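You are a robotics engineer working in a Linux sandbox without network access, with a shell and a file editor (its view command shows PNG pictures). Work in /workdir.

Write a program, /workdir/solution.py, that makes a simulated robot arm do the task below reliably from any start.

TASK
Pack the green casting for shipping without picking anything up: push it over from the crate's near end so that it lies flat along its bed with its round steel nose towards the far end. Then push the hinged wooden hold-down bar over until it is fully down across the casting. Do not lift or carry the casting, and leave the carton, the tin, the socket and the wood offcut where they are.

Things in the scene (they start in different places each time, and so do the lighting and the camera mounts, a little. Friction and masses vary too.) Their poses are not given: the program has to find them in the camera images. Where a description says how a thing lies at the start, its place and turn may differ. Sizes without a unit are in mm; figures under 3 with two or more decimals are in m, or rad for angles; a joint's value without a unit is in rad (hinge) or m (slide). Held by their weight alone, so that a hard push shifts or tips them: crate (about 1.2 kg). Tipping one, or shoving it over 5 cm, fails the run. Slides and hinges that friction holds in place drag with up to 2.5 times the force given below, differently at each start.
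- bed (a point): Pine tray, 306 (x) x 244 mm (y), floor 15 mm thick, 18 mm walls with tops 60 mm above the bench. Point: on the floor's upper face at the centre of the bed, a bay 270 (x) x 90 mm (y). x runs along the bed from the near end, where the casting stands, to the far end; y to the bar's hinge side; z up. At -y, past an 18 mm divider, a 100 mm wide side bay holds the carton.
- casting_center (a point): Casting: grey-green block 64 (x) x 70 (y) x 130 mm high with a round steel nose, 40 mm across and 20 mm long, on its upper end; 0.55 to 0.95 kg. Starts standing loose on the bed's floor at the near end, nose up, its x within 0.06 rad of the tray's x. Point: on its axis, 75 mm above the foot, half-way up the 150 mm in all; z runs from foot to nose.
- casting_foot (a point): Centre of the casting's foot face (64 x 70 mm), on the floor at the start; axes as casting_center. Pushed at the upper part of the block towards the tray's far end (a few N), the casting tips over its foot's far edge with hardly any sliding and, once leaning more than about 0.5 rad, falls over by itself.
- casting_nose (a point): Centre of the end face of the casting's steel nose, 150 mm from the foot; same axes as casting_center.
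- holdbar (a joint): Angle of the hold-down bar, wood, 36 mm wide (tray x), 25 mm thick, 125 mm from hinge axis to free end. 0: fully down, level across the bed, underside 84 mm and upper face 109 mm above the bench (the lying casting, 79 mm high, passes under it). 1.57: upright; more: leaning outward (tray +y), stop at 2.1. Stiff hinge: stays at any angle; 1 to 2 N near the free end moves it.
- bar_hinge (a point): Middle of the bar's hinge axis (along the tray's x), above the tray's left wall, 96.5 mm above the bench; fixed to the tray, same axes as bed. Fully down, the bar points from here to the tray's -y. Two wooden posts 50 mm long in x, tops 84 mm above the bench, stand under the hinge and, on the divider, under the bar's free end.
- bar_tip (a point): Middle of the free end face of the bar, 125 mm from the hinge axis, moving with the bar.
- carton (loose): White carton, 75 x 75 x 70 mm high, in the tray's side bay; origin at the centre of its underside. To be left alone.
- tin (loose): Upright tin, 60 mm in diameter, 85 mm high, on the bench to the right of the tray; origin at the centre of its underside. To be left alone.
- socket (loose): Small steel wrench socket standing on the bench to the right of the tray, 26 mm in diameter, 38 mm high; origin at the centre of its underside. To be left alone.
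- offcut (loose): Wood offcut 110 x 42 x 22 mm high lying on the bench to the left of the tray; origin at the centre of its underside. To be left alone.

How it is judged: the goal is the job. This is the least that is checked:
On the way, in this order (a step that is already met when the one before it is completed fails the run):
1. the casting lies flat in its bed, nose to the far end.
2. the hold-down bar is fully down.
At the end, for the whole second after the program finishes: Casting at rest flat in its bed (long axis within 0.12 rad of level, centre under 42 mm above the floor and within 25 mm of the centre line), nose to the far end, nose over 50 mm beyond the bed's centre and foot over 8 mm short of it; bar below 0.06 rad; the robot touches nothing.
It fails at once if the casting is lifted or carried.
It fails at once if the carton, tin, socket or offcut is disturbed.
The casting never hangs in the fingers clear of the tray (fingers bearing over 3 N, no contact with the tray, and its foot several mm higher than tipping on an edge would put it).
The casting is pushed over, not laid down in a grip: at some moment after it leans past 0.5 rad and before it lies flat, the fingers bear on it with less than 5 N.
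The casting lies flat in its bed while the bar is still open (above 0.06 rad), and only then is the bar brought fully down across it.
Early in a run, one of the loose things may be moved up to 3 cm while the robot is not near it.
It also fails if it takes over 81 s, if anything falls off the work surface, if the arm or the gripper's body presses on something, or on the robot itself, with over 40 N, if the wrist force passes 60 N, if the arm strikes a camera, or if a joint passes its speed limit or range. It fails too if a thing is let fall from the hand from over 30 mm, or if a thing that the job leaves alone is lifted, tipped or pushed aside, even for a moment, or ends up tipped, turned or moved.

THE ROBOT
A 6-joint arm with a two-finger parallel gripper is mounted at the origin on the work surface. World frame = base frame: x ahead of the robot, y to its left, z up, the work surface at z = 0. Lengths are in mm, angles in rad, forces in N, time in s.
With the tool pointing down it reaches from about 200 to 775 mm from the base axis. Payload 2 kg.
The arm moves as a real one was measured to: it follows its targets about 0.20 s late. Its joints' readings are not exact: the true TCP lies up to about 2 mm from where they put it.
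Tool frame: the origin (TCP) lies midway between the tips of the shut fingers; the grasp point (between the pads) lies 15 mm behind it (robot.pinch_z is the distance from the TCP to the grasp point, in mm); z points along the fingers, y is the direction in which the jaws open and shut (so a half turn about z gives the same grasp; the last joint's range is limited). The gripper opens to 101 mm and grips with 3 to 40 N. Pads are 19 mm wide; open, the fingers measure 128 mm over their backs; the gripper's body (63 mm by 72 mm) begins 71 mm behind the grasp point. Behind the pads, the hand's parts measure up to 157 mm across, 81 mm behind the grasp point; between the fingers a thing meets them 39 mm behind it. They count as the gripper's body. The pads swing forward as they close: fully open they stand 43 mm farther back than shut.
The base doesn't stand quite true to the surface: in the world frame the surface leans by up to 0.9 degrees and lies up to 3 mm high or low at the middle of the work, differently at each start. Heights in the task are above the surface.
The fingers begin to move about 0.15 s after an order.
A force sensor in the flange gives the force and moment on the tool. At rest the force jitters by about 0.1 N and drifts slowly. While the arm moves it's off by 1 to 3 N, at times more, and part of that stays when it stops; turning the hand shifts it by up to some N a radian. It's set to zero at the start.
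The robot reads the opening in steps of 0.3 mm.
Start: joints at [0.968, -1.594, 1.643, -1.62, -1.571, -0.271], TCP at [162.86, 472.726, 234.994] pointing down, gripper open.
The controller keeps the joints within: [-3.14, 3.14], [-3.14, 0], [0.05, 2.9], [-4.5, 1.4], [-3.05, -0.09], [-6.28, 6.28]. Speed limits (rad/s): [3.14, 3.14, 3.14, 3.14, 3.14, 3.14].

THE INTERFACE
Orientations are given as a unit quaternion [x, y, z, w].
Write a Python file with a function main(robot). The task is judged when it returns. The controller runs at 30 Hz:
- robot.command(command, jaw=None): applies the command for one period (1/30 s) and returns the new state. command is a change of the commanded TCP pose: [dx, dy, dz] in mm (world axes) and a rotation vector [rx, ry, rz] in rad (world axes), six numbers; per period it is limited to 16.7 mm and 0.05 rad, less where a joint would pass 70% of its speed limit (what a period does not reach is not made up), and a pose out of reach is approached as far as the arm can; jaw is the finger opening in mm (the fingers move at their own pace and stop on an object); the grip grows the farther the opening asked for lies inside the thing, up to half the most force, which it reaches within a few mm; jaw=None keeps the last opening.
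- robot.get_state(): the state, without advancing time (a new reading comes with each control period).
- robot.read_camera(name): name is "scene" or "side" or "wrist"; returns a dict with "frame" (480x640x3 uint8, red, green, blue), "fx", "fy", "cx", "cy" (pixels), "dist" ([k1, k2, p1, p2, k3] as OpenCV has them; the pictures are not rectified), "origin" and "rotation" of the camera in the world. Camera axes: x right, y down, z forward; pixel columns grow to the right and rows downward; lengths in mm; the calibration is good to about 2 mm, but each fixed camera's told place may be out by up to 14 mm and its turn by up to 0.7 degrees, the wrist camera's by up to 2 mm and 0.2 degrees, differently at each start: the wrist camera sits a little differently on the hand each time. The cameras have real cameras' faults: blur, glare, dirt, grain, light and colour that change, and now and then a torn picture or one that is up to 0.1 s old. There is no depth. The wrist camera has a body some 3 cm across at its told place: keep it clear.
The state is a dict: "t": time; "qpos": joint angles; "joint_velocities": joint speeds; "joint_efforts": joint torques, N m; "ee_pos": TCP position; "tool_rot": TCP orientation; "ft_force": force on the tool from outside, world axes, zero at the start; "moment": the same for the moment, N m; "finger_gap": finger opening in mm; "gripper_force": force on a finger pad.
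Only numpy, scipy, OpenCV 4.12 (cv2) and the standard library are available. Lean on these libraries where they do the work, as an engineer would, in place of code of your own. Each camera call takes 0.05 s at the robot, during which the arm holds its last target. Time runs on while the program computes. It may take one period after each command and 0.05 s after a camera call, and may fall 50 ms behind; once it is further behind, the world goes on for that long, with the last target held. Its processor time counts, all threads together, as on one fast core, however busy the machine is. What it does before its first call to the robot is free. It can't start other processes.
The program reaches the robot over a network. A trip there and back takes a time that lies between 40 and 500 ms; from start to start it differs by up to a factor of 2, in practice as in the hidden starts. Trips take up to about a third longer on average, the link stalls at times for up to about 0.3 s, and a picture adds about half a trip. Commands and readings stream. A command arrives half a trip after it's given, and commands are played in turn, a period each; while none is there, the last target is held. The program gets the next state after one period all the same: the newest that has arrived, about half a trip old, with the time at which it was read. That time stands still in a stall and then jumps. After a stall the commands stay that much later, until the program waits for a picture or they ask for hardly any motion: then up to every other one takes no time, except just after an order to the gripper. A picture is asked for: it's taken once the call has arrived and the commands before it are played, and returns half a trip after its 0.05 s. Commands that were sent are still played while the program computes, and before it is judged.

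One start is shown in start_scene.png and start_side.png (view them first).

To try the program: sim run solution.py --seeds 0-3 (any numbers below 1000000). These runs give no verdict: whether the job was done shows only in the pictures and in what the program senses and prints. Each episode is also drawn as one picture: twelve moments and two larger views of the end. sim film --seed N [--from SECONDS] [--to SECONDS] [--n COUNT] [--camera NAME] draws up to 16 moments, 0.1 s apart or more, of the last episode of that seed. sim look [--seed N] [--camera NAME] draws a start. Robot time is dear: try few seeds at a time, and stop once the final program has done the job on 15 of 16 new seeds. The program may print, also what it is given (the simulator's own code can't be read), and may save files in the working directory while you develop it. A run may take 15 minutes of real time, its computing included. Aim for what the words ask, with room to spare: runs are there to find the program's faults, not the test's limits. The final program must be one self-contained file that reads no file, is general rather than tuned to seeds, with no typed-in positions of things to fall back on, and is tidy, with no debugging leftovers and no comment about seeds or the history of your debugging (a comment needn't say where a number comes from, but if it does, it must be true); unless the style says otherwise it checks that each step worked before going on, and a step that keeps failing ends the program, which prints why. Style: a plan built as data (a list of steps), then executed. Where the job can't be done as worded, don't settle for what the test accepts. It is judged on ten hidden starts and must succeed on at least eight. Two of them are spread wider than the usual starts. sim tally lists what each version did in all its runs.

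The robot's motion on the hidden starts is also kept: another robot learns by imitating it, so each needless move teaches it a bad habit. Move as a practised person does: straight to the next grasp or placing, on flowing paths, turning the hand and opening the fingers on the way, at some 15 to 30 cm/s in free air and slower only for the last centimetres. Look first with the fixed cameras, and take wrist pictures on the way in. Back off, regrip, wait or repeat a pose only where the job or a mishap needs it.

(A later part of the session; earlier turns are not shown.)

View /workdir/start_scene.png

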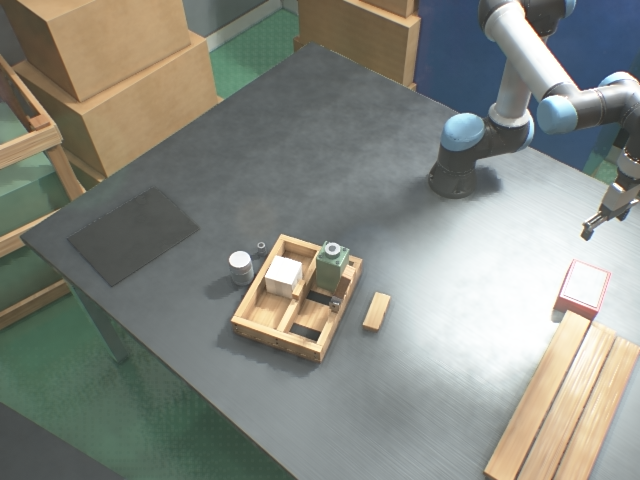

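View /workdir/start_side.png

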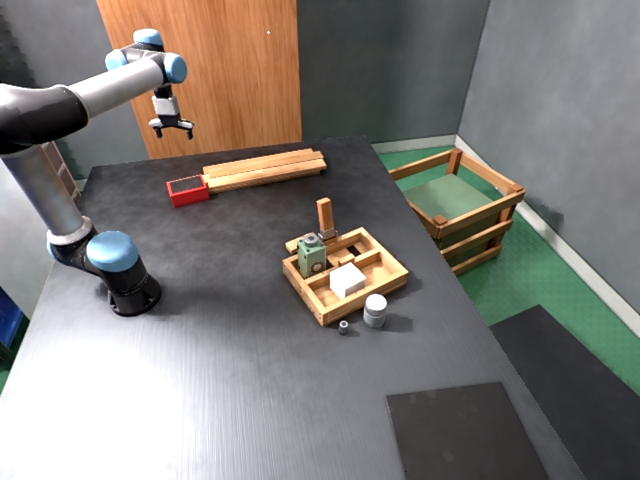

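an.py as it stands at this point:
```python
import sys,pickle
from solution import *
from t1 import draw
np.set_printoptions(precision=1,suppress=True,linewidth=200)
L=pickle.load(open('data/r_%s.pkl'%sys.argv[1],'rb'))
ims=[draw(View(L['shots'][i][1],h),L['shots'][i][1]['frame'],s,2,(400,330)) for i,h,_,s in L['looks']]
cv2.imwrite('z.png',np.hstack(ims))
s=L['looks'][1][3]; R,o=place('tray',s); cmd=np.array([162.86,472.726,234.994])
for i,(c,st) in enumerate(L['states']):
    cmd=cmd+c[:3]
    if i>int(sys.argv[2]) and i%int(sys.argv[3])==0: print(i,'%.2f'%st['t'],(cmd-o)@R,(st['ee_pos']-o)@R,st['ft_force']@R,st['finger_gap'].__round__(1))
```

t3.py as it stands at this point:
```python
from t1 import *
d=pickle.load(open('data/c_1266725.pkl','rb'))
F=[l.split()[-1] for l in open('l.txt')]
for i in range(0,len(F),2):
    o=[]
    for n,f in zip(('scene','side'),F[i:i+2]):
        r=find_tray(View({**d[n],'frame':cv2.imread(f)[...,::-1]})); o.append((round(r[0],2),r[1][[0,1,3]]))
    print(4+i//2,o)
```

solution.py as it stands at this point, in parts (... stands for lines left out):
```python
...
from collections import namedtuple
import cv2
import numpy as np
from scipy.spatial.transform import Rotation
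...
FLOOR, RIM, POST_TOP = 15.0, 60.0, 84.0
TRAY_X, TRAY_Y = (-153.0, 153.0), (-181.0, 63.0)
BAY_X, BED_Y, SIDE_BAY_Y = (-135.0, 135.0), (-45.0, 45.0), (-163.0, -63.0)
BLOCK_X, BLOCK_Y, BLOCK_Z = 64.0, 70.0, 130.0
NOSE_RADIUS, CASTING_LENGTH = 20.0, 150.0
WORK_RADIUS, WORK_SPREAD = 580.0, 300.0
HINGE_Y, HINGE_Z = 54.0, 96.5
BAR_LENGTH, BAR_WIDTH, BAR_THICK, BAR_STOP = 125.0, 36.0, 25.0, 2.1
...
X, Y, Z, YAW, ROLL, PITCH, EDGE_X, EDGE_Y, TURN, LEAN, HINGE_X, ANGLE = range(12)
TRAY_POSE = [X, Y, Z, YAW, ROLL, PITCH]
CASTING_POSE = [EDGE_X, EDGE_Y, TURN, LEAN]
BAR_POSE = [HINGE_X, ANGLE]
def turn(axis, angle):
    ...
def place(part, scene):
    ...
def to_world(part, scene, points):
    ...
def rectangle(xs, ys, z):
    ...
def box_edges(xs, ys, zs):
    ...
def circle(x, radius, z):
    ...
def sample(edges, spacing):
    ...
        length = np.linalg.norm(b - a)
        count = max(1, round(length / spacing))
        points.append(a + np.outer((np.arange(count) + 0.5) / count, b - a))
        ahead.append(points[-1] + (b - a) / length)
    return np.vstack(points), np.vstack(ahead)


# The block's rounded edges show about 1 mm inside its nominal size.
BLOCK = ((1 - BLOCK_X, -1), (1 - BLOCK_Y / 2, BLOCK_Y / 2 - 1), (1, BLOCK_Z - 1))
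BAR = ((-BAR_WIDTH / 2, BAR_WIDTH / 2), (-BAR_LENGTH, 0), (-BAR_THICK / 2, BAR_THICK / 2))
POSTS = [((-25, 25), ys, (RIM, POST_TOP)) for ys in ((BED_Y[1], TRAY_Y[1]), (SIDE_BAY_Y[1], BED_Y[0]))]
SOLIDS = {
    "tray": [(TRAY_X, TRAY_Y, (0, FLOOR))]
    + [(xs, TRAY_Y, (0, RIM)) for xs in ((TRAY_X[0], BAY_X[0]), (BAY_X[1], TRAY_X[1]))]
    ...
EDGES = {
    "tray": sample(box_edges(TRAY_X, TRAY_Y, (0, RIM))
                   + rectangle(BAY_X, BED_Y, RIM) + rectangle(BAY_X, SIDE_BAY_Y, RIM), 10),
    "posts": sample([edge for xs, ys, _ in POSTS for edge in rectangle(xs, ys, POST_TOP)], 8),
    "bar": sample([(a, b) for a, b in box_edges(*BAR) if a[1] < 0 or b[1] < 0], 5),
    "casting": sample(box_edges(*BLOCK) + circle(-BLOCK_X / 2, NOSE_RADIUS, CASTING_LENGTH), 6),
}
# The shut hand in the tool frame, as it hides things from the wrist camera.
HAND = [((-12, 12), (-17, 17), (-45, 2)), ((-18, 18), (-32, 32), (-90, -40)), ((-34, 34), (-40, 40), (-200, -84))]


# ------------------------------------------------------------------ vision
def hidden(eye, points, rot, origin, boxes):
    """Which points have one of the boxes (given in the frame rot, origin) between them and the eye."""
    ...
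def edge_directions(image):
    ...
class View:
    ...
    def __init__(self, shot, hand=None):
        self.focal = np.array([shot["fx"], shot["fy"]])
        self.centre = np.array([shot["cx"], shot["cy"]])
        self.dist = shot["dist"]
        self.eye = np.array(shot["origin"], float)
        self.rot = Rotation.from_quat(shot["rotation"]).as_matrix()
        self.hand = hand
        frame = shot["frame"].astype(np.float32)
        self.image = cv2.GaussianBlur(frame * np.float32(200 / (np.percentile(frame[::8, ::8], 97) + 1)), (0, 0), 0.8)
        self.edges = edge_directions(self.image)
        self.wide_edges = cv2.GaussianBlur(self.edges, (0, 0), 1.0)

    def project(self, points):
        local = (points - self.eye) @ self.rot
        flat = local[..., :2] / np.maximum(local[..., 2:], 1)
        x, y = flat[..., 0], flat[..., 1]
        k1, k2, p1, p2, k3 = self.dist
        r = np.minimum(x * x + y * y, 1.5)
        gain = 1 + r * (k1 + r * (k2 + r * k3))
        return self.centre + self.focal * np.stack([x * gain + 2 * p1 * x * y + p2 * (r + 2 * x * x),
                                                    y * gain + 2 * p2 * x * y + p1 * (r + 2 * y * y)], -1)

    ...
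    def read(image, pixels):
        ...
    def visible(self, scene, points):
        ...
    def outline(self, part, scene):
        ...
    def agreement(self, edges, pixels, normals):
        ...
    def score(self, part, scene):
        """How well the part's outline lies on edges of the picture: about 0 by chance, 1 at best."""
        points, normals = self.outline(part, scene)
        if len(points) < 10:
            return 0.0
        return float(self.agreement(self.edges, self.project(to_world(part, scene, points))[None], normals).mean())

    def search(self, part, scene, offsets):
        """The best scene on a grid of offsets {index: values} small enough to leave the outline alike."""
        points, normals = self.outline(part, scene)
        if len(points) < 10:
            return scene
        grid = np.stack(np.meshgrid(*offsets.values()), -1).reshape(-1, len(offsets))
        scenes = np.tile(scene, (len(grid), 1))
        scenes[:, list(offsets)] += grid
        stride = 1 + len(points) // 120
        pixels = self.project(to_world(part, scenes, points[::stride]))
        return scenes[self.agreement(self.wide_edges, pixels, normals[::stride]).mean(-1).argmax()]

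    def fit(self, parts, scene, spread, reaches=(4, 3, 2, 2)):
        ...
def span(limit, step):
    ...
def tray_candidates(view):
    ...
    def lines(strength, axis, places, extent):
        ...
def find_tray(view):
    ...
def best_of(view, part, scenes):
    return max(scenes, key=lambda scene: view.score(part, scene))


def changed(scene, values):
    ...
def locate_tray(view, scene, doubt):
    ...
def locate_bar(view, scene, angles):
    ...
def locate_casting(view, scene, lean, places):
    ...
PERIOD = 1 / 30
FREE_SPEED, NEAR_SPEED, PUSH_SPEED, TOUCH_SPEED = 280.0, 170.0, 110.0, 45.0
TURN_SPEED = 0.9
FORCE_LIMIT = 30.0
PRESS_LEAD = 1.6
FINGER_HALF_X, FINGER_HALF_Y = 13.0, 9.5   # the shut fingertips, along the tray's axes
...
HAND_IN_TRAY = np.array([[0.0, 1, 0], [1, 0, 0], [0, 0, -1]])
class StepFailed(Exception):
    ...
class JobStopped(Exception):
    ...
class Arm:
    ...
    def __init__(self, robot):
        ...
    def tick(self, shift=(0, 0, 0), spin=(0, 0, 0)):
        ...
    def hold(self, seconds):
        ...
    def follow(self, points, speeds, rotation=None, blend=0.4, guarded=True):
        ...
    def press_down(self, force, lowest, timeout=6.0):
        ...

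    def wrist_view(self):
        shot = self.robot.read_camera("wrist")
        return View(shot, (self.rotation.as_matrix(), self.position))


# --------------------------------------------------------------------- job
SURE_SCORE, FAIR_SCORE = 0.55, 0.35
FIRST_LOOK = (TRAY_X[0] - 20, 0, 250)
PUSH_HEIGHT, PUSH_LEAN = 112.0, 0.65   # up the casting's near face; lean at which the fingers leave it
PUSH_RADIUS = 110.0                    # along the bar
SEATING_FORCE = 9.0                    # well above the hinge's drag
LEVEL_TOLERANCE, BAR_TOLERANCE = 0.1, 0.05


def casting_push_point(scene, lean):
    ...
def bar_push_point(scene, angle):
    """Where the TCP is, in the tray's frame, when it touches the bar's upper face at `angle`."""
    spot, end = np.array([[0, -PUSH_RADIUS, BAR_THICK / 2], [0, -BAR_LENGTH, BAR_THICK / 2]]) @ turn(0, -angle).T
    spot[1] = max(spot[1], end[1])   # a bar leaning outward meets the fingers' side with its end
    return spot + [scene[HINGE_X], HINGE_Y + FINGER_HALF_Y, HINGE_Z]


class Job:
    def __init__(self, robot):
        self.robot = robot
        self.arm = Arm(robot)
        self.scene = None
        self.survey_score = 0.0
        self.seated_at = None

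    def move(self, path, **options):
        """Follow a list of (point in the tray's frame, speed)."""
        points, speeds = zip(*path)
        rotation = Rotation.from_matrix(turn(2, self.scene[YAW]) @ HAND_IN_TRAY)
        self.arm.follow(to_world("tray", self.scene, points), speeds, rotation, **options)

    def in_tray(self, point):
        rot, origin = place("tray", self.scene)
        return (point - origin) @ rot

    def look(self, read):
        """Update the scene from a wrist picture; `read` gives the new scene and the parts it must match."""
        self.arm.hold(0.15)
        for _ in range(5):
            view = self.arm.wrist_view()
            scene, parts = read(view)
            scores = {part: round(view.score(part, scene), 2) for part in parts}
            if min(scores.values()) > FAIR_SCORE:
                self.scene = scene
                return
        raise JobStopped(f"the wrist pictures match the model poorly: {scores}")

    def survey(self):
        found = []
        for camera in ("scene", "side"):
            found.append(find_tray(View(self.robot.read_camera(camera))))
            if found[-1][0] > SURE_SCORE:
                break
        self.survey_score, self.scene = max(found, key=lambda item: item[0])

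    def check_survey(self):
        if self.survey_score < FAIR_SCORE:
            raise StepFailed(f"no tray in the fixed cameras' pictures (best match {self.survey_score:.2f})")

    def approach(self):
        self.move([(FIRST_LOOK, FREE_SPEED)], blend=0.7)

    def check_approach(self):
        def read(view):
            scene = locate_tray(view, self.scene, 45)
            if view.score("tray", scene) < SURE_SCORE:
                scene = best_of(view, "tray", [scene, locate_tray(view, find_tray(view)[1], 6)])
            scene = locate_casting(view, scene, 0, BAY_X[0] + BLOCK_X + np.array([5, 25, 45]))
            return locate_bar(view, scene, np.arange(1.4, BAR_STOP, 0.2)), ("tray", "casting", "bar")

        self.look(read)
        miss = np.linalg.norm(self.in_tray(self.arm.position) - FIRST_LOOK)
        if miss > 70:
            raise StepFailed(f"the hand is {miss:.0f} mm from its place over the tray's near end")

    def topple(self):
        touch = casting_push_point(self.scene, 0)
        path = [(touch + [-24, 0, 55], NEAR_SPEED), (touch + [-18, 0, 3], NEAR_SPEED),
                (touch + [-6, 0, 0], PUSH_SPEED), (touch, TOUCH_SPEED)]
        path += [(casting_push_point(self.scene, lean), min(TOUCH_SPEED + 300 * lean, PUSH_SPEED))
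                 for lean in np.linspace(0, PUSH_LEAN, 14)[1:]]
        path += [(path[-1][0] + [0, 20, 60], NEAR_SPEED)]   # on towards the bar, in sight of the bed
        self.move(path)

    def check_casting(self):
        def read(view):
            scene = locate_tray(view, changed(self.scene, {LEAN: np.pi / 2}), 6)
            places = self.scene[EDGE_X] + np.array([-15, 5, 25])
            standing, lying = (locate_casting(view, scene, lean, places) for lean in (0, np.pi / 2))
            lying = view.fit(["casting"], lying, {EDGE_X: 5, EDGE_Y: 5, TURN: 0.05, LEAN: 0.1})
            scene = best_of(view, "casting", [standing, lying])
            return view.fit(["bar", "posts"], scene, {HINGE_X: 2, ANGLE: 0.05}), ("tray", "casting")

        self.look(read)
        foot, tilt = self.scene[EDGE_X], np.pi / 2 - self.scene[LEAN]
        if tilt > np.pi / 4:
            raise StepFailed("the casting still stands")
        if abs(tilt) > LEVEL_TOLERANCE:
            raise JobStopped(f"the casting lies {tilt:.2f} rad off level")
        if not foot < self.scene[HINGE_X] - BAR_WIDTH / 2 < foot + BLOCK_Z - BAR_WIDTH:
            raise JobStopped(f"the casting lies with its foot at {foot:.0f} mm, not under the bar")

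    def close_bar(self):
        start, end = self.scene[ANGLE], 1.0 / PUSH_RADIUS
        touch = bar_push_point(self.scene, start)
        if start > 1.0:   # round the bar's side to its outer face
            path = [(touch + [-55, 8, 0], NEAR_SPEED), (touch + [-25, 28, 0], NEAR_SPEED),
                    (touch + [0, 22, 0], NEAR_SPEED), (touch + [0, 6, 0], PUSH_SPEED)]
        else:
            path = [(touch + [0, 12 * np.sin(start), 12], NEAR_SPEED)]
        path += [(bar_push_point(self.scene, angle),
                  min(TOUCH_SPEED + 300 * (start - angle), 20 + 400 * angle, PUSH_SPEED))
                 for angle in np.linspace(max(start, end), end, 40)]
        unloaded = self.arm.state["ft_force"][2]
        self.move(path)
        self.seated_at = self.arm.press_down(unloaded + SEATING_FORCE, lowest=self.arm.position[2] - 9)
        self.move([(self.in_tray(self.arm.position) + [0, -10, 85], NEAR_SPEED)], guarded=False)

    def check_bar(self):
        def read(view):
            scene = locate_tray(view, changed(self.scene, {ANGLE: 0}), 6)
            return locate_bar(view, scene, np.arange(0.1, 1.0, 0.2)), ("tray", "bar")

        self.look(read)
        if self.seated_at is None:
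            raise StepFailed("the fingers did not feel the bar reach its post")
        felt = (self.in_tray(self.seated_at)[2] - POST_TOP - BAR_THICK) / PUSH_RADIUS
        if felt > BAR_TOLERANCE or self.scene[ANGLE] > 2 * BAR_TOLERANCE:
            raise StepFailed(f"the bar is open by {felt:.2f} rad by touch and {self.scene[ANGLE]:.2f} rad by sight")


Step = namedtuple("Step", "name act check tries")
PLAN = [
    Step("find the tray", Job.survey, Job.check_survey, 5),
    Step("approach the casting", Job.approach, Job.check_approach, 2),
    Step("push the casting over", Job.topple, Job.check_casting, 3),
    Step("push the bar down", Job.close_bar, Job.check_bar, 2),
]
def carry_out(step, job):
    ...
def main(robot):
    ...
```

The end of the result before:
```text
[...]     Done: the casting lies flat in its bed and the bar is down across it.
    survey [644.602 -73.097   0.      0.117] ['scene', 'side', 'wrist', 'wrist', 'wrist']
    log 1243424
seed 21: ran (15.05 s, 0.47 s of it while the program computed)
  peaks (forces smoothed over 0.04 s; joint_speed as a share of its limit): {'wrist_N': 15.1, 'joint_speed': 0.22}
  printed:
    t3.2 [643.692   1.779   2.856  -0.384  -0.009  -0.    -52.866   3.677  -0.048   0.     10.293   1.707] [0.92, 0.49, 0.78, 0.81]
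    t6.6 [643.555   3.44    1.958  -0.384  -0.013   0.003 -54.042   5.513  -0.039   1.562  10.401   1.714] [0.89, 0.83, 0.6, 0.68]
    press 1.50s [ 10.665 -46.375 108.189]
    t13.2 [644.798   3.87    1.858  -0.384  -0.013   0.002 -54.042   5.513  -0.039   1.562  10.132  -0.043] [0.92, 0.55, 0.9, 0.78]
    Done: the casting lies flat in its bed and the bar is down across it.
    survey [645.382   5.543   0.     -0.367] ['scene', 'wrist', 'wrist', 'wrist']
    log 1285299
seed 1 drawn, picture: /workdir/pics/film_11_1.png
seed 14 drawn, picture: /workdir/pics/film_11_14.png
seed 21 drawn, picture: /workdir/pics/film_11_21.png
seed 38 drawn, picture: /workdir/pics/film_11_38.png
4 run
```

```bash
cd /workdir; sim film --seed 38 --from 5.8 --to 7.6 --n 16 --camera side; python3 -c "
import cv2,numpy as np
cv2.imwrite('z2.png',np.vstack([np.hstack([cv2.imread('pics/film_11_%d.png'%k)[675:] for k in ks]) for ks in ((1,14),(21,38))]))"; python3 an.py 1243424 262 3
```

View /workdir/z2.png

```text
picture: /workdir/pics/part_0_38.png
264 10.96 [  8.3 -43.8 123.1] [  8.7 -12.  176.2] [1.8 1.2 1.3] 0.0
267 11.07 [  8.3 -45.  118. ] [  8.7 -20.1 167.6] [0.8 1.4 0.3] 0.0
270 11.17 [  8.3 -45.7 114.4] [  8.7 -26.7 159. ] [1.6 1.3 1.8] 0.0
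273 11.27 [  8.3 -46.1 111.9] [  8.7 -32.5 149.8] [1.9 0.3 1. ] 0.0
276 11.37 [  8.3 -46.3 110.5] [  8.6 -37.2 140.5] [1.6 0.9 1.1] 0.0
279 11.47 [  8.3 -46.4 110. ] [  8.6 -40.6 131.9] [0.9 0.8 0.7] 0.0
282 11.57 [  8.3 -46.4 110. ] [  8.5 -43.1 124.4] [2.2 1.1 1.6] 0.0
285 11.67 [  8.3 -46.4 110. ] [  8.5 -44.4 119.5] [1.6 1.6 1.6] 0.0
288 11.77 [  8.3 -46.4 110. ] [  8.5 -45.3 115.6] [1.4 0.7 1.4] 0.0
291 11.87 [  8.3 -46.4 110. ] [  8.5 -45.8 112.9] [1.  1.4 1.4] 0.0
294 11.97 [  8.3 -46.4 110. ] [  8.4 -46.1 111.2] [1.3 0.7 1.3] 0.0
297 12.07 [  8.3 -46.4 109.2] [  8.5 -46.2 110.6] [1.1 0.6 1.1] 0.0
300 12.17 [  8.3 -46.4 108.8] [  8.5 -46.2 110.3] [0.7 0.6 1.4] 0.0
303 12.27 [  8.3 -46.4 108.6] [  8.5 -46.3 110.2] [0.7 0.8 1.2] 0.0
306 12.37 [  8.3 -46.4 108.4] [  8.5 -46.3 109.9] [0.9 0.8 1. ] 0.0
309 12.47 [  8.3 -46.4 108. ] [  8.5 -46.3 109.4] [1.  0.5 1.1] 0.0
312 12.57 [  8.3 -46.3 107.6] [  8.5 -46.3 109.1] [ 1.2 -0.   0.9] 0.0
315 12.68 [  8.3 -46.3 107.3] [  8.5 -46.4 108.8] [ 1.4 -0.   0.7] 0.0
318 12.77 [  8.3 -46.3 107.1] [  8.5 -46.4 108.6] [ 1.3 -0.3  1.1] 0.0
321 12.87 [  8.3 -46.3 106.7] [  8.5 -46.4 108.2] [ 1.  -0.4  1.4] 0.0
324 12.97 [  8.3 -46.3 106.4] [  8.5 -46.4 107.9] [ 0.8 -0.6  1.4] 0.0
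327 13.07 [  8.3 -46.3 106.2] [  8.5 -46.5 107.7] [ 0.7 -0.2  3.8] 0.0
330 13.16 [  8.3 -46.3 106.1] [  8.6 -46.5 107.6] [-0.1  0.3  5.8] 0.0
333 13.27 [  8.3 -46.3 106. ] [  8.6 -46.5 107.5] [-1.2  0.8  8.9] 0.0
336 13.37 [  8.3 -46.4 106.9] [  8.7 -46.5 107.4] [-1.7  1.5 10.9] 0.0
339 13.46 [  8.3 -47.1 112.8] [  8.7 -46.5 107.4] [-2.4  1.8 12.3] 0.0
342 13.57 [  8.3 -48.7 125.9] [  8.7 -46.5 107.3] [-2.6  1.9 13.1] 0.0
345 13.67 [  8.3 -50.6 142.5] [  8.6 -46.5 107.4] [-1.5  1.5  9.8] -0.0
348 13.77 [  8.3 -52.6 159.4] [  8.3 -46.5 108.5] [ 0.7  0.4 -0.6] -0.0
351 13.87 [  8.3 -54.5 175.5] [  8.2 -47.2 114.4] [-0.2 -0.  -1.5] -0.0
354 13.97 [  8.3 -55.8 186.6] [  8.3 -48.7 125.9] [-0.9  0.9  0.3] -0.0
357 14.07 [  8.3 -56.3 190.6] [  8.5 -50.4 140.1] [ 0.3  0.6 -1.7] -0.0
360 14.17 [  8.3 -56.3 191. ] [  8.6 -52.3 155.5] [ 1.3  0.8 -0.4] -0.0
363 14.27 [  8.3 -56.3 191. ] [  8.7 -54.1 170.3] [ 0.8 -0.4  0.7] -0.0
```

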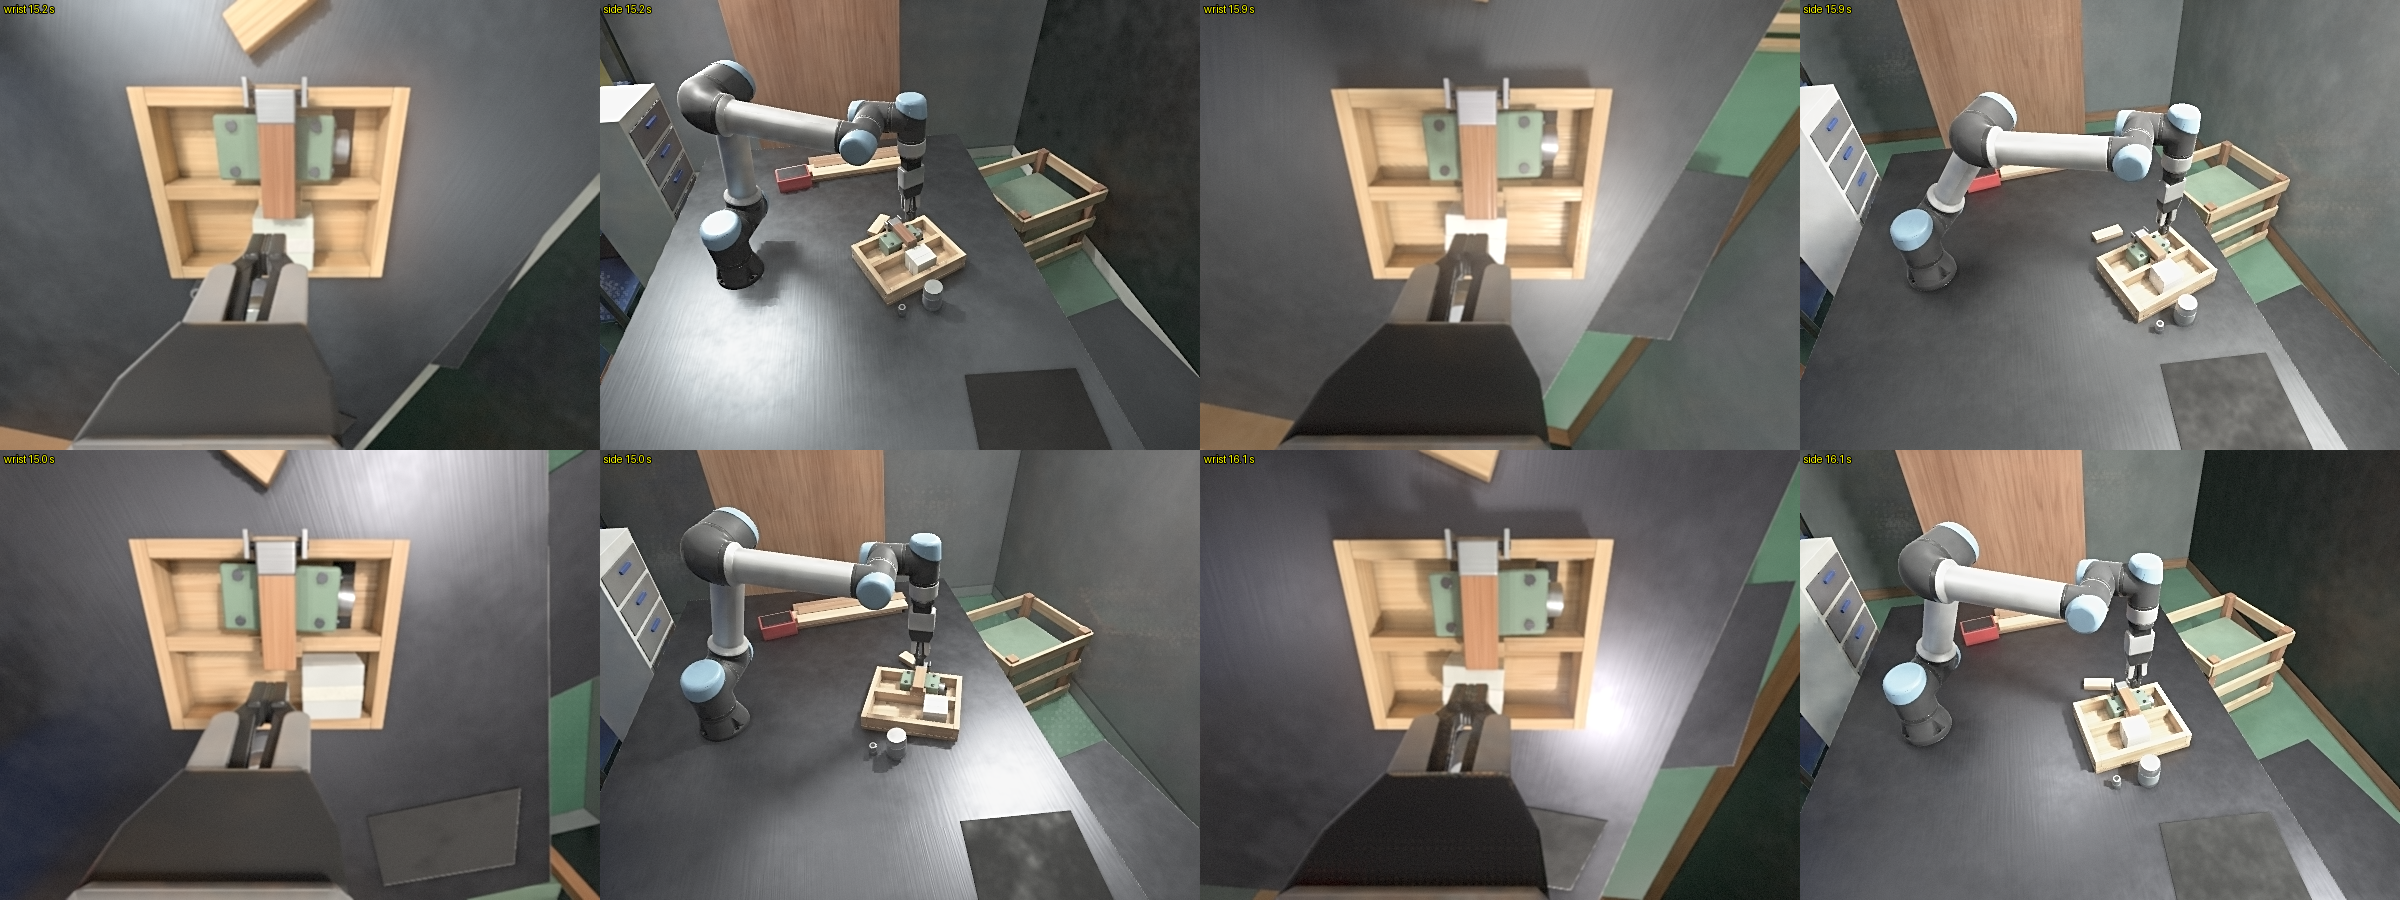

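```bash
cd /workdir; python3 - <<'E'
s=open('mot.py').read()
s=s.replace("start, end = self.scene[ANGLE], 1.0 / PUSH_RADIUS","start = max(self.scene[ANGLE], 0)").replace("np.linspace(max(start, end), end, 40)","np.linspace(start, 0, 40)")
open('mot.py','w').write(s)
E
cat head.txt vis.py mot.py > solution.py; cat solution.py dbg.py > dev.py
cat > stress.py <<'E'
import pickle,glob
from solution import *
np.set_printoptions(precision=2,suppress=True,linewidth=200)
rng=np.random.default_rng(0)
yy,xx=np.mgrid[:480,:640]
def tear(f):
    g=f.copy(); r=rng.integers(140,260); g[r:]=np.roll(f[r:],12,1); return g
D={'none':lambda f:f,'dark':lambda f:f*.25+rng.normal(0,4,f.shape),'grain':lambda f:f+rng.normal(0,16,f.shape),
 'blur':lambda f:cv2.GaussianBlur(f,(0,0),2),'over':lambda f:f*2.2+30,
 'glare':lambda f:f+210*np.exp(-((xx-350)**2+(yy-210)**2)/2/90**2)[...,None],'tear':tear}
class A:
    def hold(s,t):pass
    def wrist_view(s): return s.v
for k,fn in D.items():
  out=[]
  for f in sorted(glob.glob('data/r_*'))[:8]:
    L=pickle.load(open(f,'rb'))
    for (i,h,s0,s1),chk in zip(L['looks'],('check_approach','check_casting','check_bar')):
        sh=L['shots'][i][1]; j=Job.__new__(Job); j.arm=A(); j.arm.position=h[1]; j.scene=s0
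        j.seated_at=to_world('tray',s1,[[10,-46,109]])[0]
        j.arm.v=View({**sh,'frame':np.clip(fn(sh['frame'].astype(float)),0,255).astype(np.uint8)},h)
        try: getattr(j,chk)()
        except Exception as e: print('   ',k,f,chk,e); continue
        out.append(abs(j.scene-s1))
  print(k,np.max(out,0))
E
OPENBLAS_NUM_THREADS=1 python3 stress.py
cat dev.py - > inj.py <<'E'
_t=Job.topple; _b=Job.close_bar; _n=[0,0]
def t(self):
    global PUSH_LEAN
    PUSH_LEAN=0.2 if _n[0]==0 else 0.65; _n[0]+=1; _t(self)
_bp=bar_push_point
def b(self):
    global bar_push_point
    bar_push_point=(lambda s,a:_bp(s,max(a,0.45))) if _n[1]==0 else _bp; _n[1]+=1; _b(self)
PLAN[2]=PLAN[2]._replace(act=t); PLAN[3]=PLAN[3]._replace(act=b)
E
sim run inj.py --seeds 3; mv data/r_1232032.pkl data/inj.pkl
```

```text
none [0. 0. 0. 0. 0. 0. 0. 0. 0. 0. 0. 0.]
    dark data/r_1228789.pkl check_approach the wrist pictures match the model poorly: {'tray': 0.61, 'casting': 0.27, 'bar': 0.53}
    dark data/r_1228789.pkl check_casting the wrist pictures match the model poorly: {'tray': 0.66, 'casting': 0.34}
    dark data/r_1266725.pkl check_approach the wrist pictures match the model poorly: {'tray': 0.5, 'casting': 0.24, 'bar': 0.26}
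    dark data/r_1266725.pkl check_casting the wrist pictures match the model poorly: {'tray': 0.54, 'casting': 0.3}
    dark data/r_1266725.pkl check_bar the wrist pictures match the model poorly: {'tray': 0.55, 'bar': 0.35}
    dark data/r_1285299.pkl check_approach the wrist pictures match the model poorly: {'tray': 0.57, 'casting': 0.3, 'bar': 0.34}
    dark data/r_1285299.pkl check_casting the wrist pictures match the model poorly: {'tray': 0.52, 'casting': 0.21}
dark [0.18 0.12 0.44 0.   0.   0.   0.41 0.5  0.01 0.01 0.63 0.01]
    grain data/r_1228789.pkl check_approach the wrist pictures match the model poorly: {'tray': 0.6, 'casting': 0.28, 'bar': 0.53}
    grain data/r_1228789.pkl check_casting the wrist pictures match the model poorly: {'tray': 0.66, 'casting': 0.34}
    grain data/r_1266725.pkl check_approach the wrist pictures match the model poorly: {'tray': 0.48, 'casting': 0.22, 'bar': 0.25}
    grain data/r_1266725.pkl check_casting the wrist pictures match the model poorly: {'tray': 0.54, 'casting': 0.3}
    grain data/r_1285299.pkl check_approach the wrist pictures match the model poorly: {'tray': 0.59, 'casting': 0.29, 'bar': 0.34}
    grain data/r_1285299.pkl check_casting the wrist pictures match the model poorly: {'tray': 0.54, 'casting': 0.22}
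grain [0.16 0.21 0.47 0.   0.   0.   0.37 0.37 0.01 0.01 1.14 0.01]
blur [0.32 0.47 0.47 0.   0.   0.   0.79 1.69 0.02 0.01 0.71 0.03]
    over data/r_1228789.pkl check_approach the wrist pictures match the model poorly: {'tray': 0.47, 'casting': 0.19, 'bar': 0.8}
over [0.43 0.28 1.09 0.   0.   0.   1.88 1.09 0.01 0.05 0.72 0.03]
    glare data/r_1224997.pkl check_approach the wrist pictures match the model poorly: {'tray': 0.68, 'casting': 0.12, 'bar': 0.58}
    glare data/r_1228789.pkl check_approach the wrist pictures match the model poorly: {'tray': 0.53, 'casting': 0.07, 'bar': 0.85}
    glare data/r_1228789.pkl check_casting the wrist pictures match the model poorly: {'tray': 0.72, 'casting': 0.33}
glare [0.44 0.33 0.59 0.   0.   0.   2.07 0.92 0.02 0.06 1.3  0.04]
tear [17.05  6.89  0.84  0.    0.    0.   17.79  0.54  0.02  0.01 17.28  0.01]
seed 3: ran (26.54 s, 0.39 s of it while the program computed)
  peaks (forces smoothed over 0.04 s; joint_speed as a share of its limit): {'wrist_N': 12.44, 'joint_speed': 0.31}
  printed:
    t3.9 [ 633.959 -168.937    1.204    0.059   -0.002   -0.008  -65.424   -2.116   -0.063    0.       9.092    1.95 ] [0.87, 0.54, 0.74, 0.78]
    t6.8 [ 633.787 -167.827    0.86     0.059   -0.002   -0.012  -63.132   -1.588   -0.058    0.       9.837    1.95 ] [0.87, 0.75, 0.69, 0.88]
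    push the casting over: the casting still stands
    t10.0 [ 634.    -166.916    0.532    0.058   -0.001   -0.013  -65.499    0.236   -0.052    1.568    9.193    1.955] [0.92, 0.9, 0.83, 0.64]
    press 4.80s None
    t19.7 [ 634.905 -166.03    -0.04     0.058   -0.001   -0.014  -65.499    0.236   -0.052    1.568    9.254    0.264] [0.89, 0.5, 0.92, 0.72]
    push the bar down: the fingers did not feel the bar reach its post
    press 1.53s [  9.645 -46.871 108.061]
    t24.5 [ 635.055 -165.848   -0.084    0.059   -0.002   -0.015  -65.499    0.236   -0.052    1.568    9.766   -0.045] [0.92, 0.72, 0.89, 0.8]
    Done: the casting lies flat in its bed and the bar is down across it.
    survey [ 637.763 -164.283    0.       0.072] ['scene', 'wrist', 'wrist', 'wrist', 'wrist', 'wrist']
    log 1232032
seed 3 drawn, picture: /workdir/pics/film_12_3.png
1 run
```

```bash
cd /workdir; python3 - <<'E'
s=open('mot.py').read()
i=s.index("    def look(self"); j=s.index("    def survey")
s=s[:i]+'''    def look(self, read):
        """Update the scene from a wrist picture, or from the best of three if the match is not clear.

        `read` turns a view into a scene and the parts that must match in it.
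        """
        self.arm.hold(0.15)
        readings = []
        for _ in range(3):
            view = self.arm.wrist_view()
            scene, parts = read(view)
            readings.append((*min((view.score(part, scene) / CLEAR_SCORE[part], part) for part in parts), scene))
            if readings[-1][0] >= 1:
                break
        clarity, weakest, scene = max(readings, key=lambda reading: reading[0])
        if clarity < LEAST_CLARITY:
            raise JobStopped(f"the {weakest} cannot be made out in the wrist pictures")
        self.scene = scene

'''+s[j:]
s=s.replace("SURE_SCORE, FAIR_SCORE = 0.55, 0.35\n","""SURE_SCORE, FAIR_SCORE = 0.55, 0.35    # for a tray that has been searched for
CLEAR_SCORE = {"tray": 0.78, "casting": 0.55, "bar": 0.55}   # for a single wrist picture to be enough
LEAST_CLARITY = 0.3                    # the share of CLEAR_SCORE below which a match may be chance
""")
open('mot.py','w').write(s)
t=open('stress.py').read()
t=t.replace("        out.append(abs(j.scene-s1))","        out.append(abs(j.scene-s1))\n        if k=='tear' and out[-1].max()>4: print('   tear',out[-1].max(),[round(j.arm.v.score(p,j.scene),2) for p in EDGES])")
open('stress.py','w').write(t)
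E
cat head.txt vis.py mot.py > solution.py; cat solution.py dbg.py > dev.py; OPENBLAS_NUM_THREADS=1 python3 stress.py
for s in $(seq 100 179); do sim look --seed $s --camera wrist; done > l2.txt; python3 -c "
import cv2,numpy as np
I=[cv2.imread(l.split()[-1]) for l in open('l2.txt')]
m=np.array([i.mean() for i in I]); n=np.array([np.median(abs(cv2.Laplacian(i,cv2.CV_32F)))/np.percentile(i,97) for i in I])
ix=list(np.argsort(-m)[:4])+list(np.argsort(-n)[:4])+list(np.argsort(m)[:4]); print(np.array(ix)+100)
L=[cv2.resize(I[k],None,fx=.75,fy=.75,interpolation=cv2.INTER_NEAREST) for k in ix]
cv2.imwrite('z2.png',np.vstack([np.hstack(L[k:k+4]) for k in range(0,12,4)]))"
```

View /workdir/z2.png

```text
none [0. 0. 0. 0. 0. 0. 0. 0. 0. 0. 0. 0.]
dark [ 0.21  0.35  0.44  0.    0.    0.   13.26  6.85  0.02  0.01  0.63  0.02]
    grain data/r_1285299.pkl check_casting the casting still stands
grain [ 0.16  0.21  0.47  0.    0.    0.   13.08  7.69  0.01  0.01  1.14  0.01]
blur [0.32 0.47 0.47 0.   0.   0.   0.79 1.69 0.02 0.01 0.71 0.03]
over [0.7  0.54 1.27 0.   0.   0.01 1.88 3.21 0.06 0.05 1.73 0.03]
    glare data/r_1224997.pkl check_approach the casting cannot be made out in the wrist pictures
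    glare data/r_1228789.pkl check_approach the casting cannot be made out in the wrist pictures
glare [0.44 0.33 0.59 0.   0.   0.   2.07 1.42 0.02 0.06 1.3  0.04]
   tear 14.395701828167873 [0.73, 0.65, 0.7, 0.48]
   tear 16.398715317005667 [0.82, 0.21, 0.73, 0.67]
   tear 17.585141870419648 [0.66, 0.27, 0.7, 0.59]
   tear 14.461900194120807 [0.64, 0.08, 0.63, 0.28]
   tear 15.959074877193757 [0.8, 0.23, 0.77, 0.71]
   tear 16.26072458032423 [0.72, 0.42, 0.84, 0.72]
   tear 17.78730093230515 [0.83, 0.17, 0.79, 0.65]
   tear 17.42466047678856 [0.65, 0.31, 0.51, 0.57]
   tear 14.335274356788961 [0.71, 0.2, 0.67, 0.27]
tear [17.05  6.89  0.84  0.    0.    0.   17.79  0.54  0.02  0.01 17.28  0.01]
[177 143 120 134 143 170 171 122 179 156 174 169]
```

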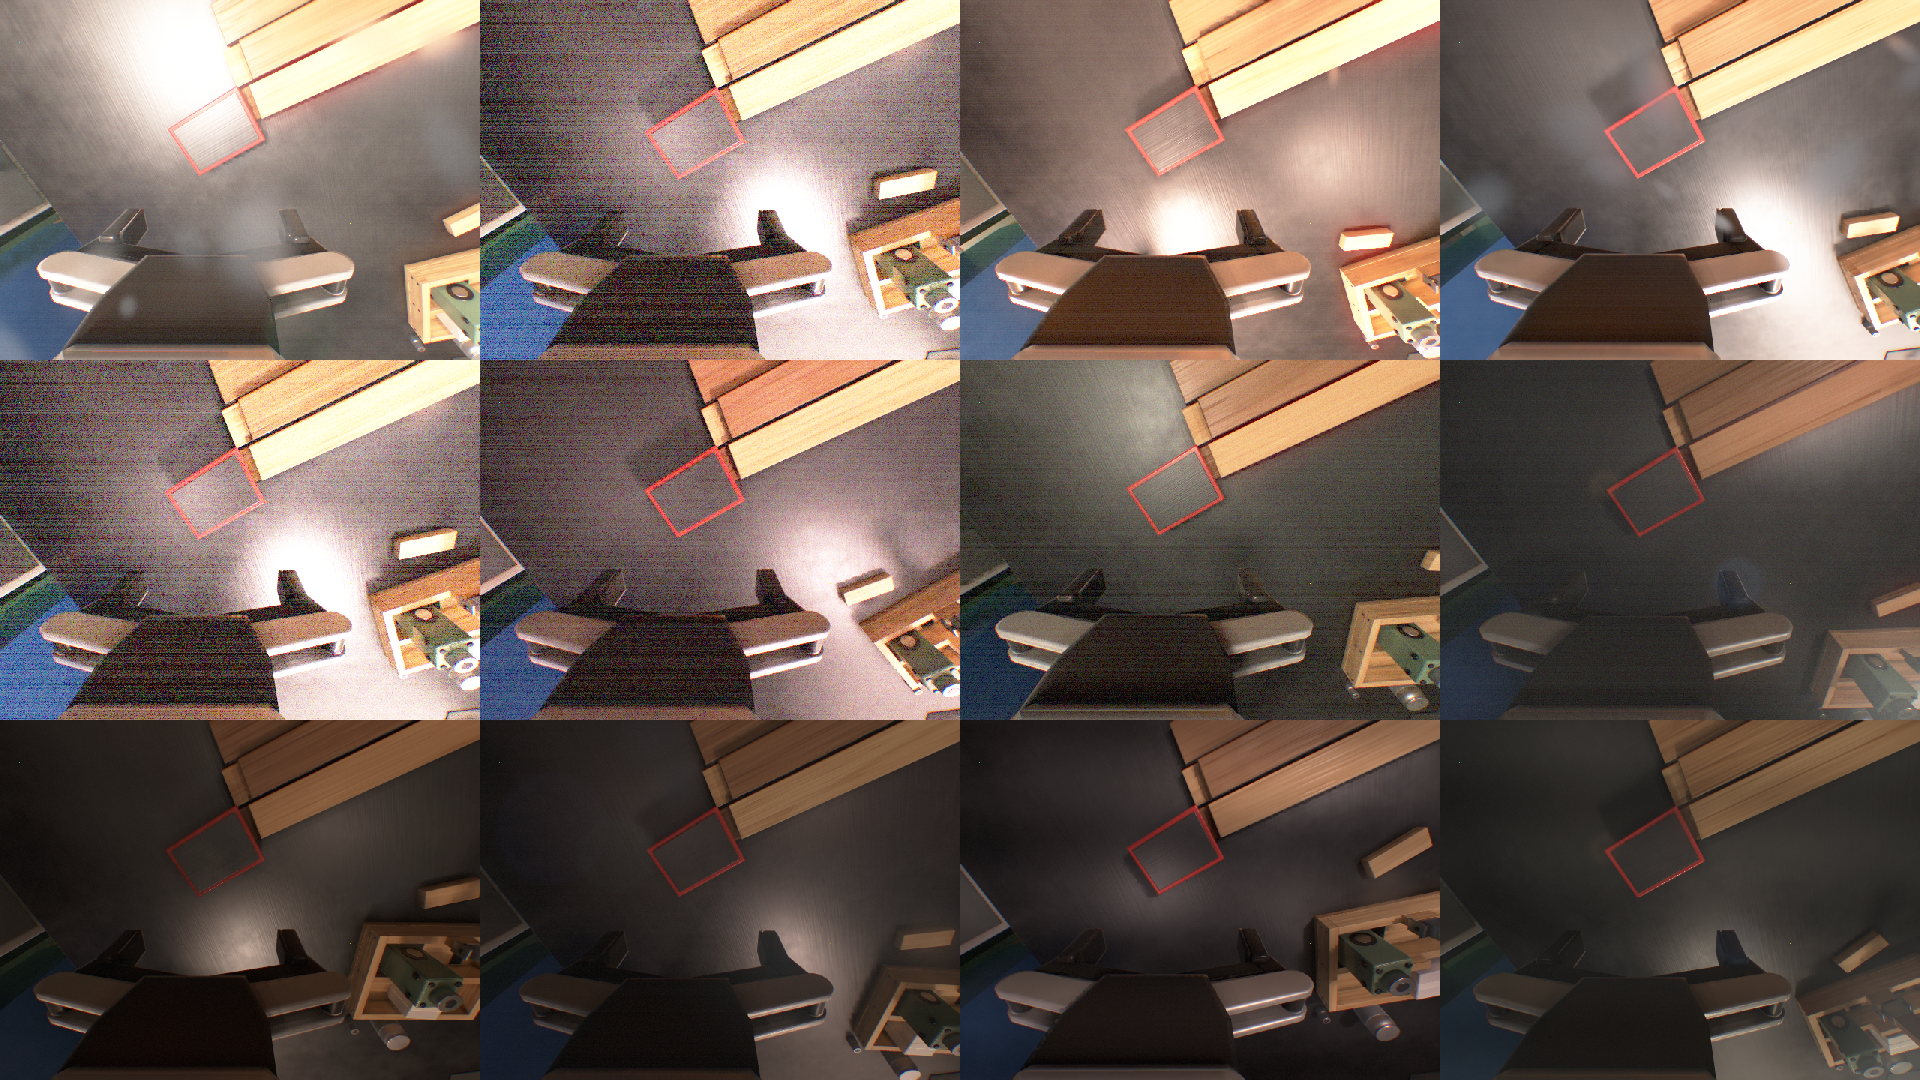

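```bash
cd /workdir; python3 - <<'E'
s=open('vis.py').read()
i=s.index('        frame = shot["frame"]'); j=s.index("    def project")
s=s[:i]+'''        frame = shot["frame"].astype(np.float32)
        frame *= 200 / (np.percentile(frame[::8, ::8], 97) + 1)
        grain = np.median(abs(np.diff(frame[::8], axis=1)))
        self.image = cv2.GaussianBlur(frame, (0, 0), min(0.8 + grain / 25, 1.6))
        self.edges = edge_directions(self.image)
        self.wide_edges = cv2.GaussianBlur(self.edges, (0, 0), 1.0)
        red, green = (cv2.blur(frame[..., channel], (5, 5)) for channel in (0, 1))
        self.green = np.clip(5 * (green - red) / (green + red + 20), -0.5, 0.5)

'''+s[j:]
s=s.replace('''    def search(self''','''    def paint(self, part, scene, scenes):
        """How green the part's painted faces (those in sight in `scene`) look in each of the scenes."""
        if part not in PAINTED:
            return np.zeros(len(scenes))
        points = PAINTED[part][self.visible(scene, to_world(part, scene, PAINTED[part]))]
        if len(points) < 5:
            return np.zeros(len(scenes))
        return self.read(self.green, self.project(to_world(part, scenes, points))).mean(-1)

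    def search(self''')
s=s.replace('''        return scenes[self.agreement(self.wide_edges, pixels, normals[::stride]).mean(-1).argmax()]''','''        match = self.agreement(self.wide_edges, pixels, normals[::stride]).mean(-1)
        return scenes[(match + self.paint(part, scene, scenes)).argmax()]''')
s=s.replace("key=lambda scene: view.score(part, scene))","key=lambda scene: view.score(part, scene) + view.paint(part, scene, scene[None])[0])")
s=s.replace("# The shut hand in",'''PAINTED = {"casting": face_points(BLOCK)}
# The shut hand in''')
s=s.replace("# The block's rounded",'''def face_points(box):
    """A grid of points on each face of a box."""
    shares = np.stack(np.meshgrid(*[[0, 0.06, 0.35, 0.65, 0.94, 1]] * 3), -1).reshape(-1, 3)
    low, high = np.transpose(box)
    return low + shares[np.isin(shares, (0, 1)).sum(1) == 1] * (high - low)


# The block's rounded''')
open('vis.py','w').write(s)
s=open('mot.py').read()
s=s.replace('''CLEAR_SCORE = {"tray": 0.78, "casting": 0.55, "bar": 0.55}   # for a single wrist picture to be enough''','''CLEAR_SCORE = {"tray": 0.76, "posts": 0.35, "casting": 0.5, "bar": 0.5}   # one wrist picture is enough''')
s=s.replace('("tray", "casting", "bar")','("tray", "posts", "casting", "bar")').replace('("tray", "casting")','("tray", "posts", "casting")')
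open('mot.py','w').write(s)
E
cat head.txt vis.py mot.py > solution.py; cat solution.py dbg.py > dev.py; OPENBLAS_NUM_THREADS=1 python3 stress.py;  OPENBLAS_NUM_THREADS=1 python3 t3.py | grep -E '\(0\.[0-4]'
```

```text
none [0.05 0.04 0.09 0.   0.   0.   0.22 0.44 0.01 0.01 0.65 0.  ]
dark [0.14 0.21 0.26 0.   0.   0.   0.47 6.94 0.03 0.01 0.89 0.02]
grain [0.11 0.28 0.32 0.   0.   0.   0.58 1.   0.02 0.01 0.92 0.02]
blur [0.32 0.47 0.47 0.   0.   0.   0.79 1.69 0.02 0.01 0.71 0.03]
    over data/r_1228789.pkl check_approach the posts cannot be made out in the wrist pictures
over [0.44 0.28 1.02 0.   0.   0.   1.79 0.94 0.02 0.05 0.71 0.03]
    glare data/r_1224997.pkl check_approach the casting cannot be made out in the wrist pictures
    glare data/r_1228789.pkl check_approach the casting cannot be made out in the wrist pictures
glare [0.38 0.34 0.52 0.   0.   0.   1.98 1.37 0.02 0.06 0.71 0.03]
   tear 14.667196134715802 [0.73, 0.63, 0.64, 0.48]
   tear 16.434092071502278 [0.82, 0.21, 0.73, 0.67]
   tear 17.624191712464054 [0.66, 0.27, 0.69, 0.59]
   tear 14.391965730969483 [0.64, 0.07, 0.62, 0.28]
   tear 15.997408104133413 [0.8, 0.22, 0.77, 0.71]
   tear 16.23126255158867 [0.72, 0.34, 0.77, 0.73]
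   tear 17.488296833075687 [0.83, 0.17, 0.78, 0.63]
   tear 17.457086704184412 [0.65, 0.32, 0.51, 0.59]
   tear 14.45251467512934 [0.71, 0.2, 0.67, 0.27]
tear [17.05  6.86  0.87  0.    0.    0.   17.62  1.95  0.05  0.01 17.3   0.01]
5 [(0.57, array([693.822, -33.295,  -0.191])), (0.48, array([665.969, -76.623,  -0.193]))]
11 [(0.77, array([662.835,  77.824,  -0.407])), (0.33, array([551.907,  21.367,   1.187]))]
14 [(0.63, array([ 741.077, -117.136,    0.323])), (0.15, array([ 571.519, -608.253,   -1.593]))]
16 [(0.68, array([619.169,  15.94 ,  -0.135])), (0.48, array([577.381,  43.995,  -0.096]))]
29 [(0.63, array([633.276, -59.742,  -0.181])), (0.46, array([593.358, -59.471,  -0.189]))]
31 [(0.75, array([574.465, -45.417,  -0.002])), (0.13, array([241.129, 533.477,  -1.323]))]
34 [(0.72, array([669.825,  93.324,   0.146])), (0.23, array([636.38 ,  23.532,  -1.379]))]
38 [(0.4, array([691.243, -60.004,   0.173])), (0.64, array([610.183, -89.779,   0.155]))]
```

```bash
cd /workdir; python3 - <<'E'
s=open('mot.py').read()
i=s.index("            readings.append("); j=s.index("        self.scene = scene\n\n    def survey")
s=s[:i]+'''            scores = {part: view.score(part, scene) for part in parts}
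            clarity = min(scores[part] / CLEAR_SCORE[part] for part in parts)
            readings.append((clarity, scores, scene))
            if clarity >= 1:
                break
        _, scores, scene = max(readings, key=lambda reading: reading[0])
        for part, least in LEAST_SCORE.items():
            if scores.get(part, least) < least:
                raise JobStopped(f"the {part} cannot be made out in the wrist pictures")
'''+s[j:]
i=s.index("LEAST_CLARITY ="); j=s.index("FIRST_LOOK =")
s=s[:i]+'LEAST_SCORE = {"tray": 0.3, "casting": 0.16, "bar": 0.16}                 # a lower match may be chance\n'+s[j:]
open('mot.py','w').write(s)
E
cat head.txt vis.py mot.py > solution.py; cat solution.py dbg.py > dev.py; sim run dev.py --seeds 143,177,179,134
```

```text
seed 143: ran (16.22 s, 0.81 s of it while the program computed)
  peaks (forces smoothed over 0.04 s; joint_speed as a share of its limit): {'wrist_N': 16.02, 'joint_speed': 0.32}
  printed:
    t3.1 [573.36  100.043   0.645   0.124   0.003  -0.003 -52.482   1.399  -0.061   0.      9.277   1.617] [0.66, 0.35, 0.52, 0.38]
    t3.1 [573.133 100.046   1.136   0.125   0.004  -0.003 -52.409   1.844  -0.056   0.      9.322   1.617] [0.7, 0.39, 0.54, 0.46]
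    t3.1 [573.097 100.148   1.232   0.124   0.003  -0.003 -52.374   1.502  -0.053   0.      9.23    1.618] [0.68, 0.38, 0.51, 0.45]
    t7.3 [573.003 102.049   0.648   0.123   0.005  -0.003 -53.541   3.196  -0.049   1.555   9.891   1.608] [0.72, 0.7, 0.31, 0.54]
    t7.3 [573.252 101.751   0.302   0.125   0.007  -0.004 -53.925   2.899  -0.044   1.561  10.022   1.613] [0.72, 0.64, 0.34, 0.55]
    t7.3 [573.133 101.831   0.467   0.125   0.007  -0.004 -53.926   3.235  -0.051   1.568   9.888   1.612] [0.72, 0.66, 0.36, 0.59]
    press 0.30s [ 10.399 -46.196 109.981]
    t13.5 [573.857 102.82    0.091   0.125   0.009  -0.007 -53.925   2.899  -0.044   1.561   9.728  -0.02 ] [0.73, 0.49, 0.47, 0.55]
    t13.5 [573.965 102.932   0.241   0.124   0.009  -0.007 -53.925   2.899  -0.044   1.561   9.805  -0.025] [0.73, 0.54, 0.48, 0.57]
    t13.5 [574.039 102.675   0.106   0.124   0.009  -0.006 -53.925   2.899  -0.044   1.561   9.541  -0.031] [0.73, 0.46, 0.48, 0.55]
    Done: the casting lies flat in its bed and the bar is down across it.
    survey [585.44  103.791   0.      0.138] ['scene', 'wrist', 'wrist', 'wrist', 'wrist', 'wrist', 'wrist', 'wrist', 'wrist', 'wrist']
    log 1250782
seed 177: ran (15.85 s, 0.69 s of it while the program computed)
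  peaks (forces smoothed over 0.04 s; joint_speed as a share of its limit): {'wrist_N': 14.6, 'joint_speed': 0.29}
  printed:
    t3.8 [652.743 -45.852   4.569   0.017  -0.011  -0.004 -50.939  -0.519   0.051   0.      6.892   1.822] [0.89, 0.59, 0.71, 0.71]
    t7.3 [652.695 -43.828   2.346   0.018  -0.018  -0.007 -50.498   0.522   0.05    1.552   8.789   1.818] [0.85, 0.77, 0.83, 0.68]
    press 0.97s [  9.012 -46.399 108.929]
    t13.8 [653.63  -42.815   1.796   0.019  -0.018  -0.012 -50.498   0.522   0.05    1.552   9.925  -0.026] [0.89, 0.59, 0.79, 0.7]
    Done: the casting lies flat in its bed and the bar is down across it.
    survey [647.744 -60.07    0.      0.04 ] ['scene', 'wrist', 'wrist', 'wrist']
    log 1244835
seed 179: ran (14.72 s, 0.55 s of it while the program computed)
  peaks (forces smoothed over 0.04 s; joint_speed as a share of its limit): {'wrist_N': 18.25, 'joint_speed': 0.22}
  printed:
    t2.7 [536.171 129.783  -2.091  -0.347  -0.007   0.002 -51.77   -1.163   0.057   0.     10.027   1.899] [0.88, 0.5, 0.66, 0.77]
    t6.1 [535.923 131.705  -2.307  -0.347  -0.01    0.    -53.706  -1.394   0.047   1.57   10.635   1.898] [0.9, 0.87, 0.55, 0.75]
    press 1.17s [ 11.047 -46.43  108.102]
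    t12.8 [536.975 131.608  -2.614  -0.348  -0.011   0.002 -53.706  -1.394   0.047   1.57   10.072  -0.021] [0.86, 0.65, 0.79, 0.78]
    Done: the casting lies flat in its bed and the bar is down across it.
    survey [537.647 130.54    0.     -0.342] ['scene', 'wrist', 'wrist', 'wrist']
    log 1266887
seed 134: ran (13.8 s, 0.48 s of it while the program computed)
  peaks (forces smoothed over 0.04 s; joint_speed as a share of its limit): {'wrist_N': 14.91, 'joint_speed': 0.32}
  printed:
    t3.4 [646.461  16.574  -3.57    0.234   0.002  -0.001 -59.71    1.937   0.001   0.     10.755   1.724] [0.81, 0.54, 0.85, 0.72]
    t6.6 [644.848  19.278  -3.051   0.234   0.007   0.    -61.549   2.262   0.026   1.573  10.303   1.722] [0.9, 0.87, 0.48, 0.89]
    press 0.27s [ 10.537 -46.098 110.099]
    t12.1 [645.807  20.677  -2.663   0.234   0.009  -0.    -61.549   2.262   0.026   1.573  10.492  -0.026] [0.86, 0.66, 0.77, 0.82]
    Done: the casting lies flat in its bed and the bar is down across it.
    survey [631.793  24.415   0.      0.253] ['scene', 'wrist', 'wrist', 'wrist']
    log 1282749
seed 134 drawn, picture: /workdir/pics/film_16_134.png
seed 143 drawn, picture: /workdir/pics/film_16_143.png
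seed 177 drawn, picture: /workdir/pics/film_16_177.png
seed 179 drawn, picture: /workdir/pics/film_16_179.png
4 run
```

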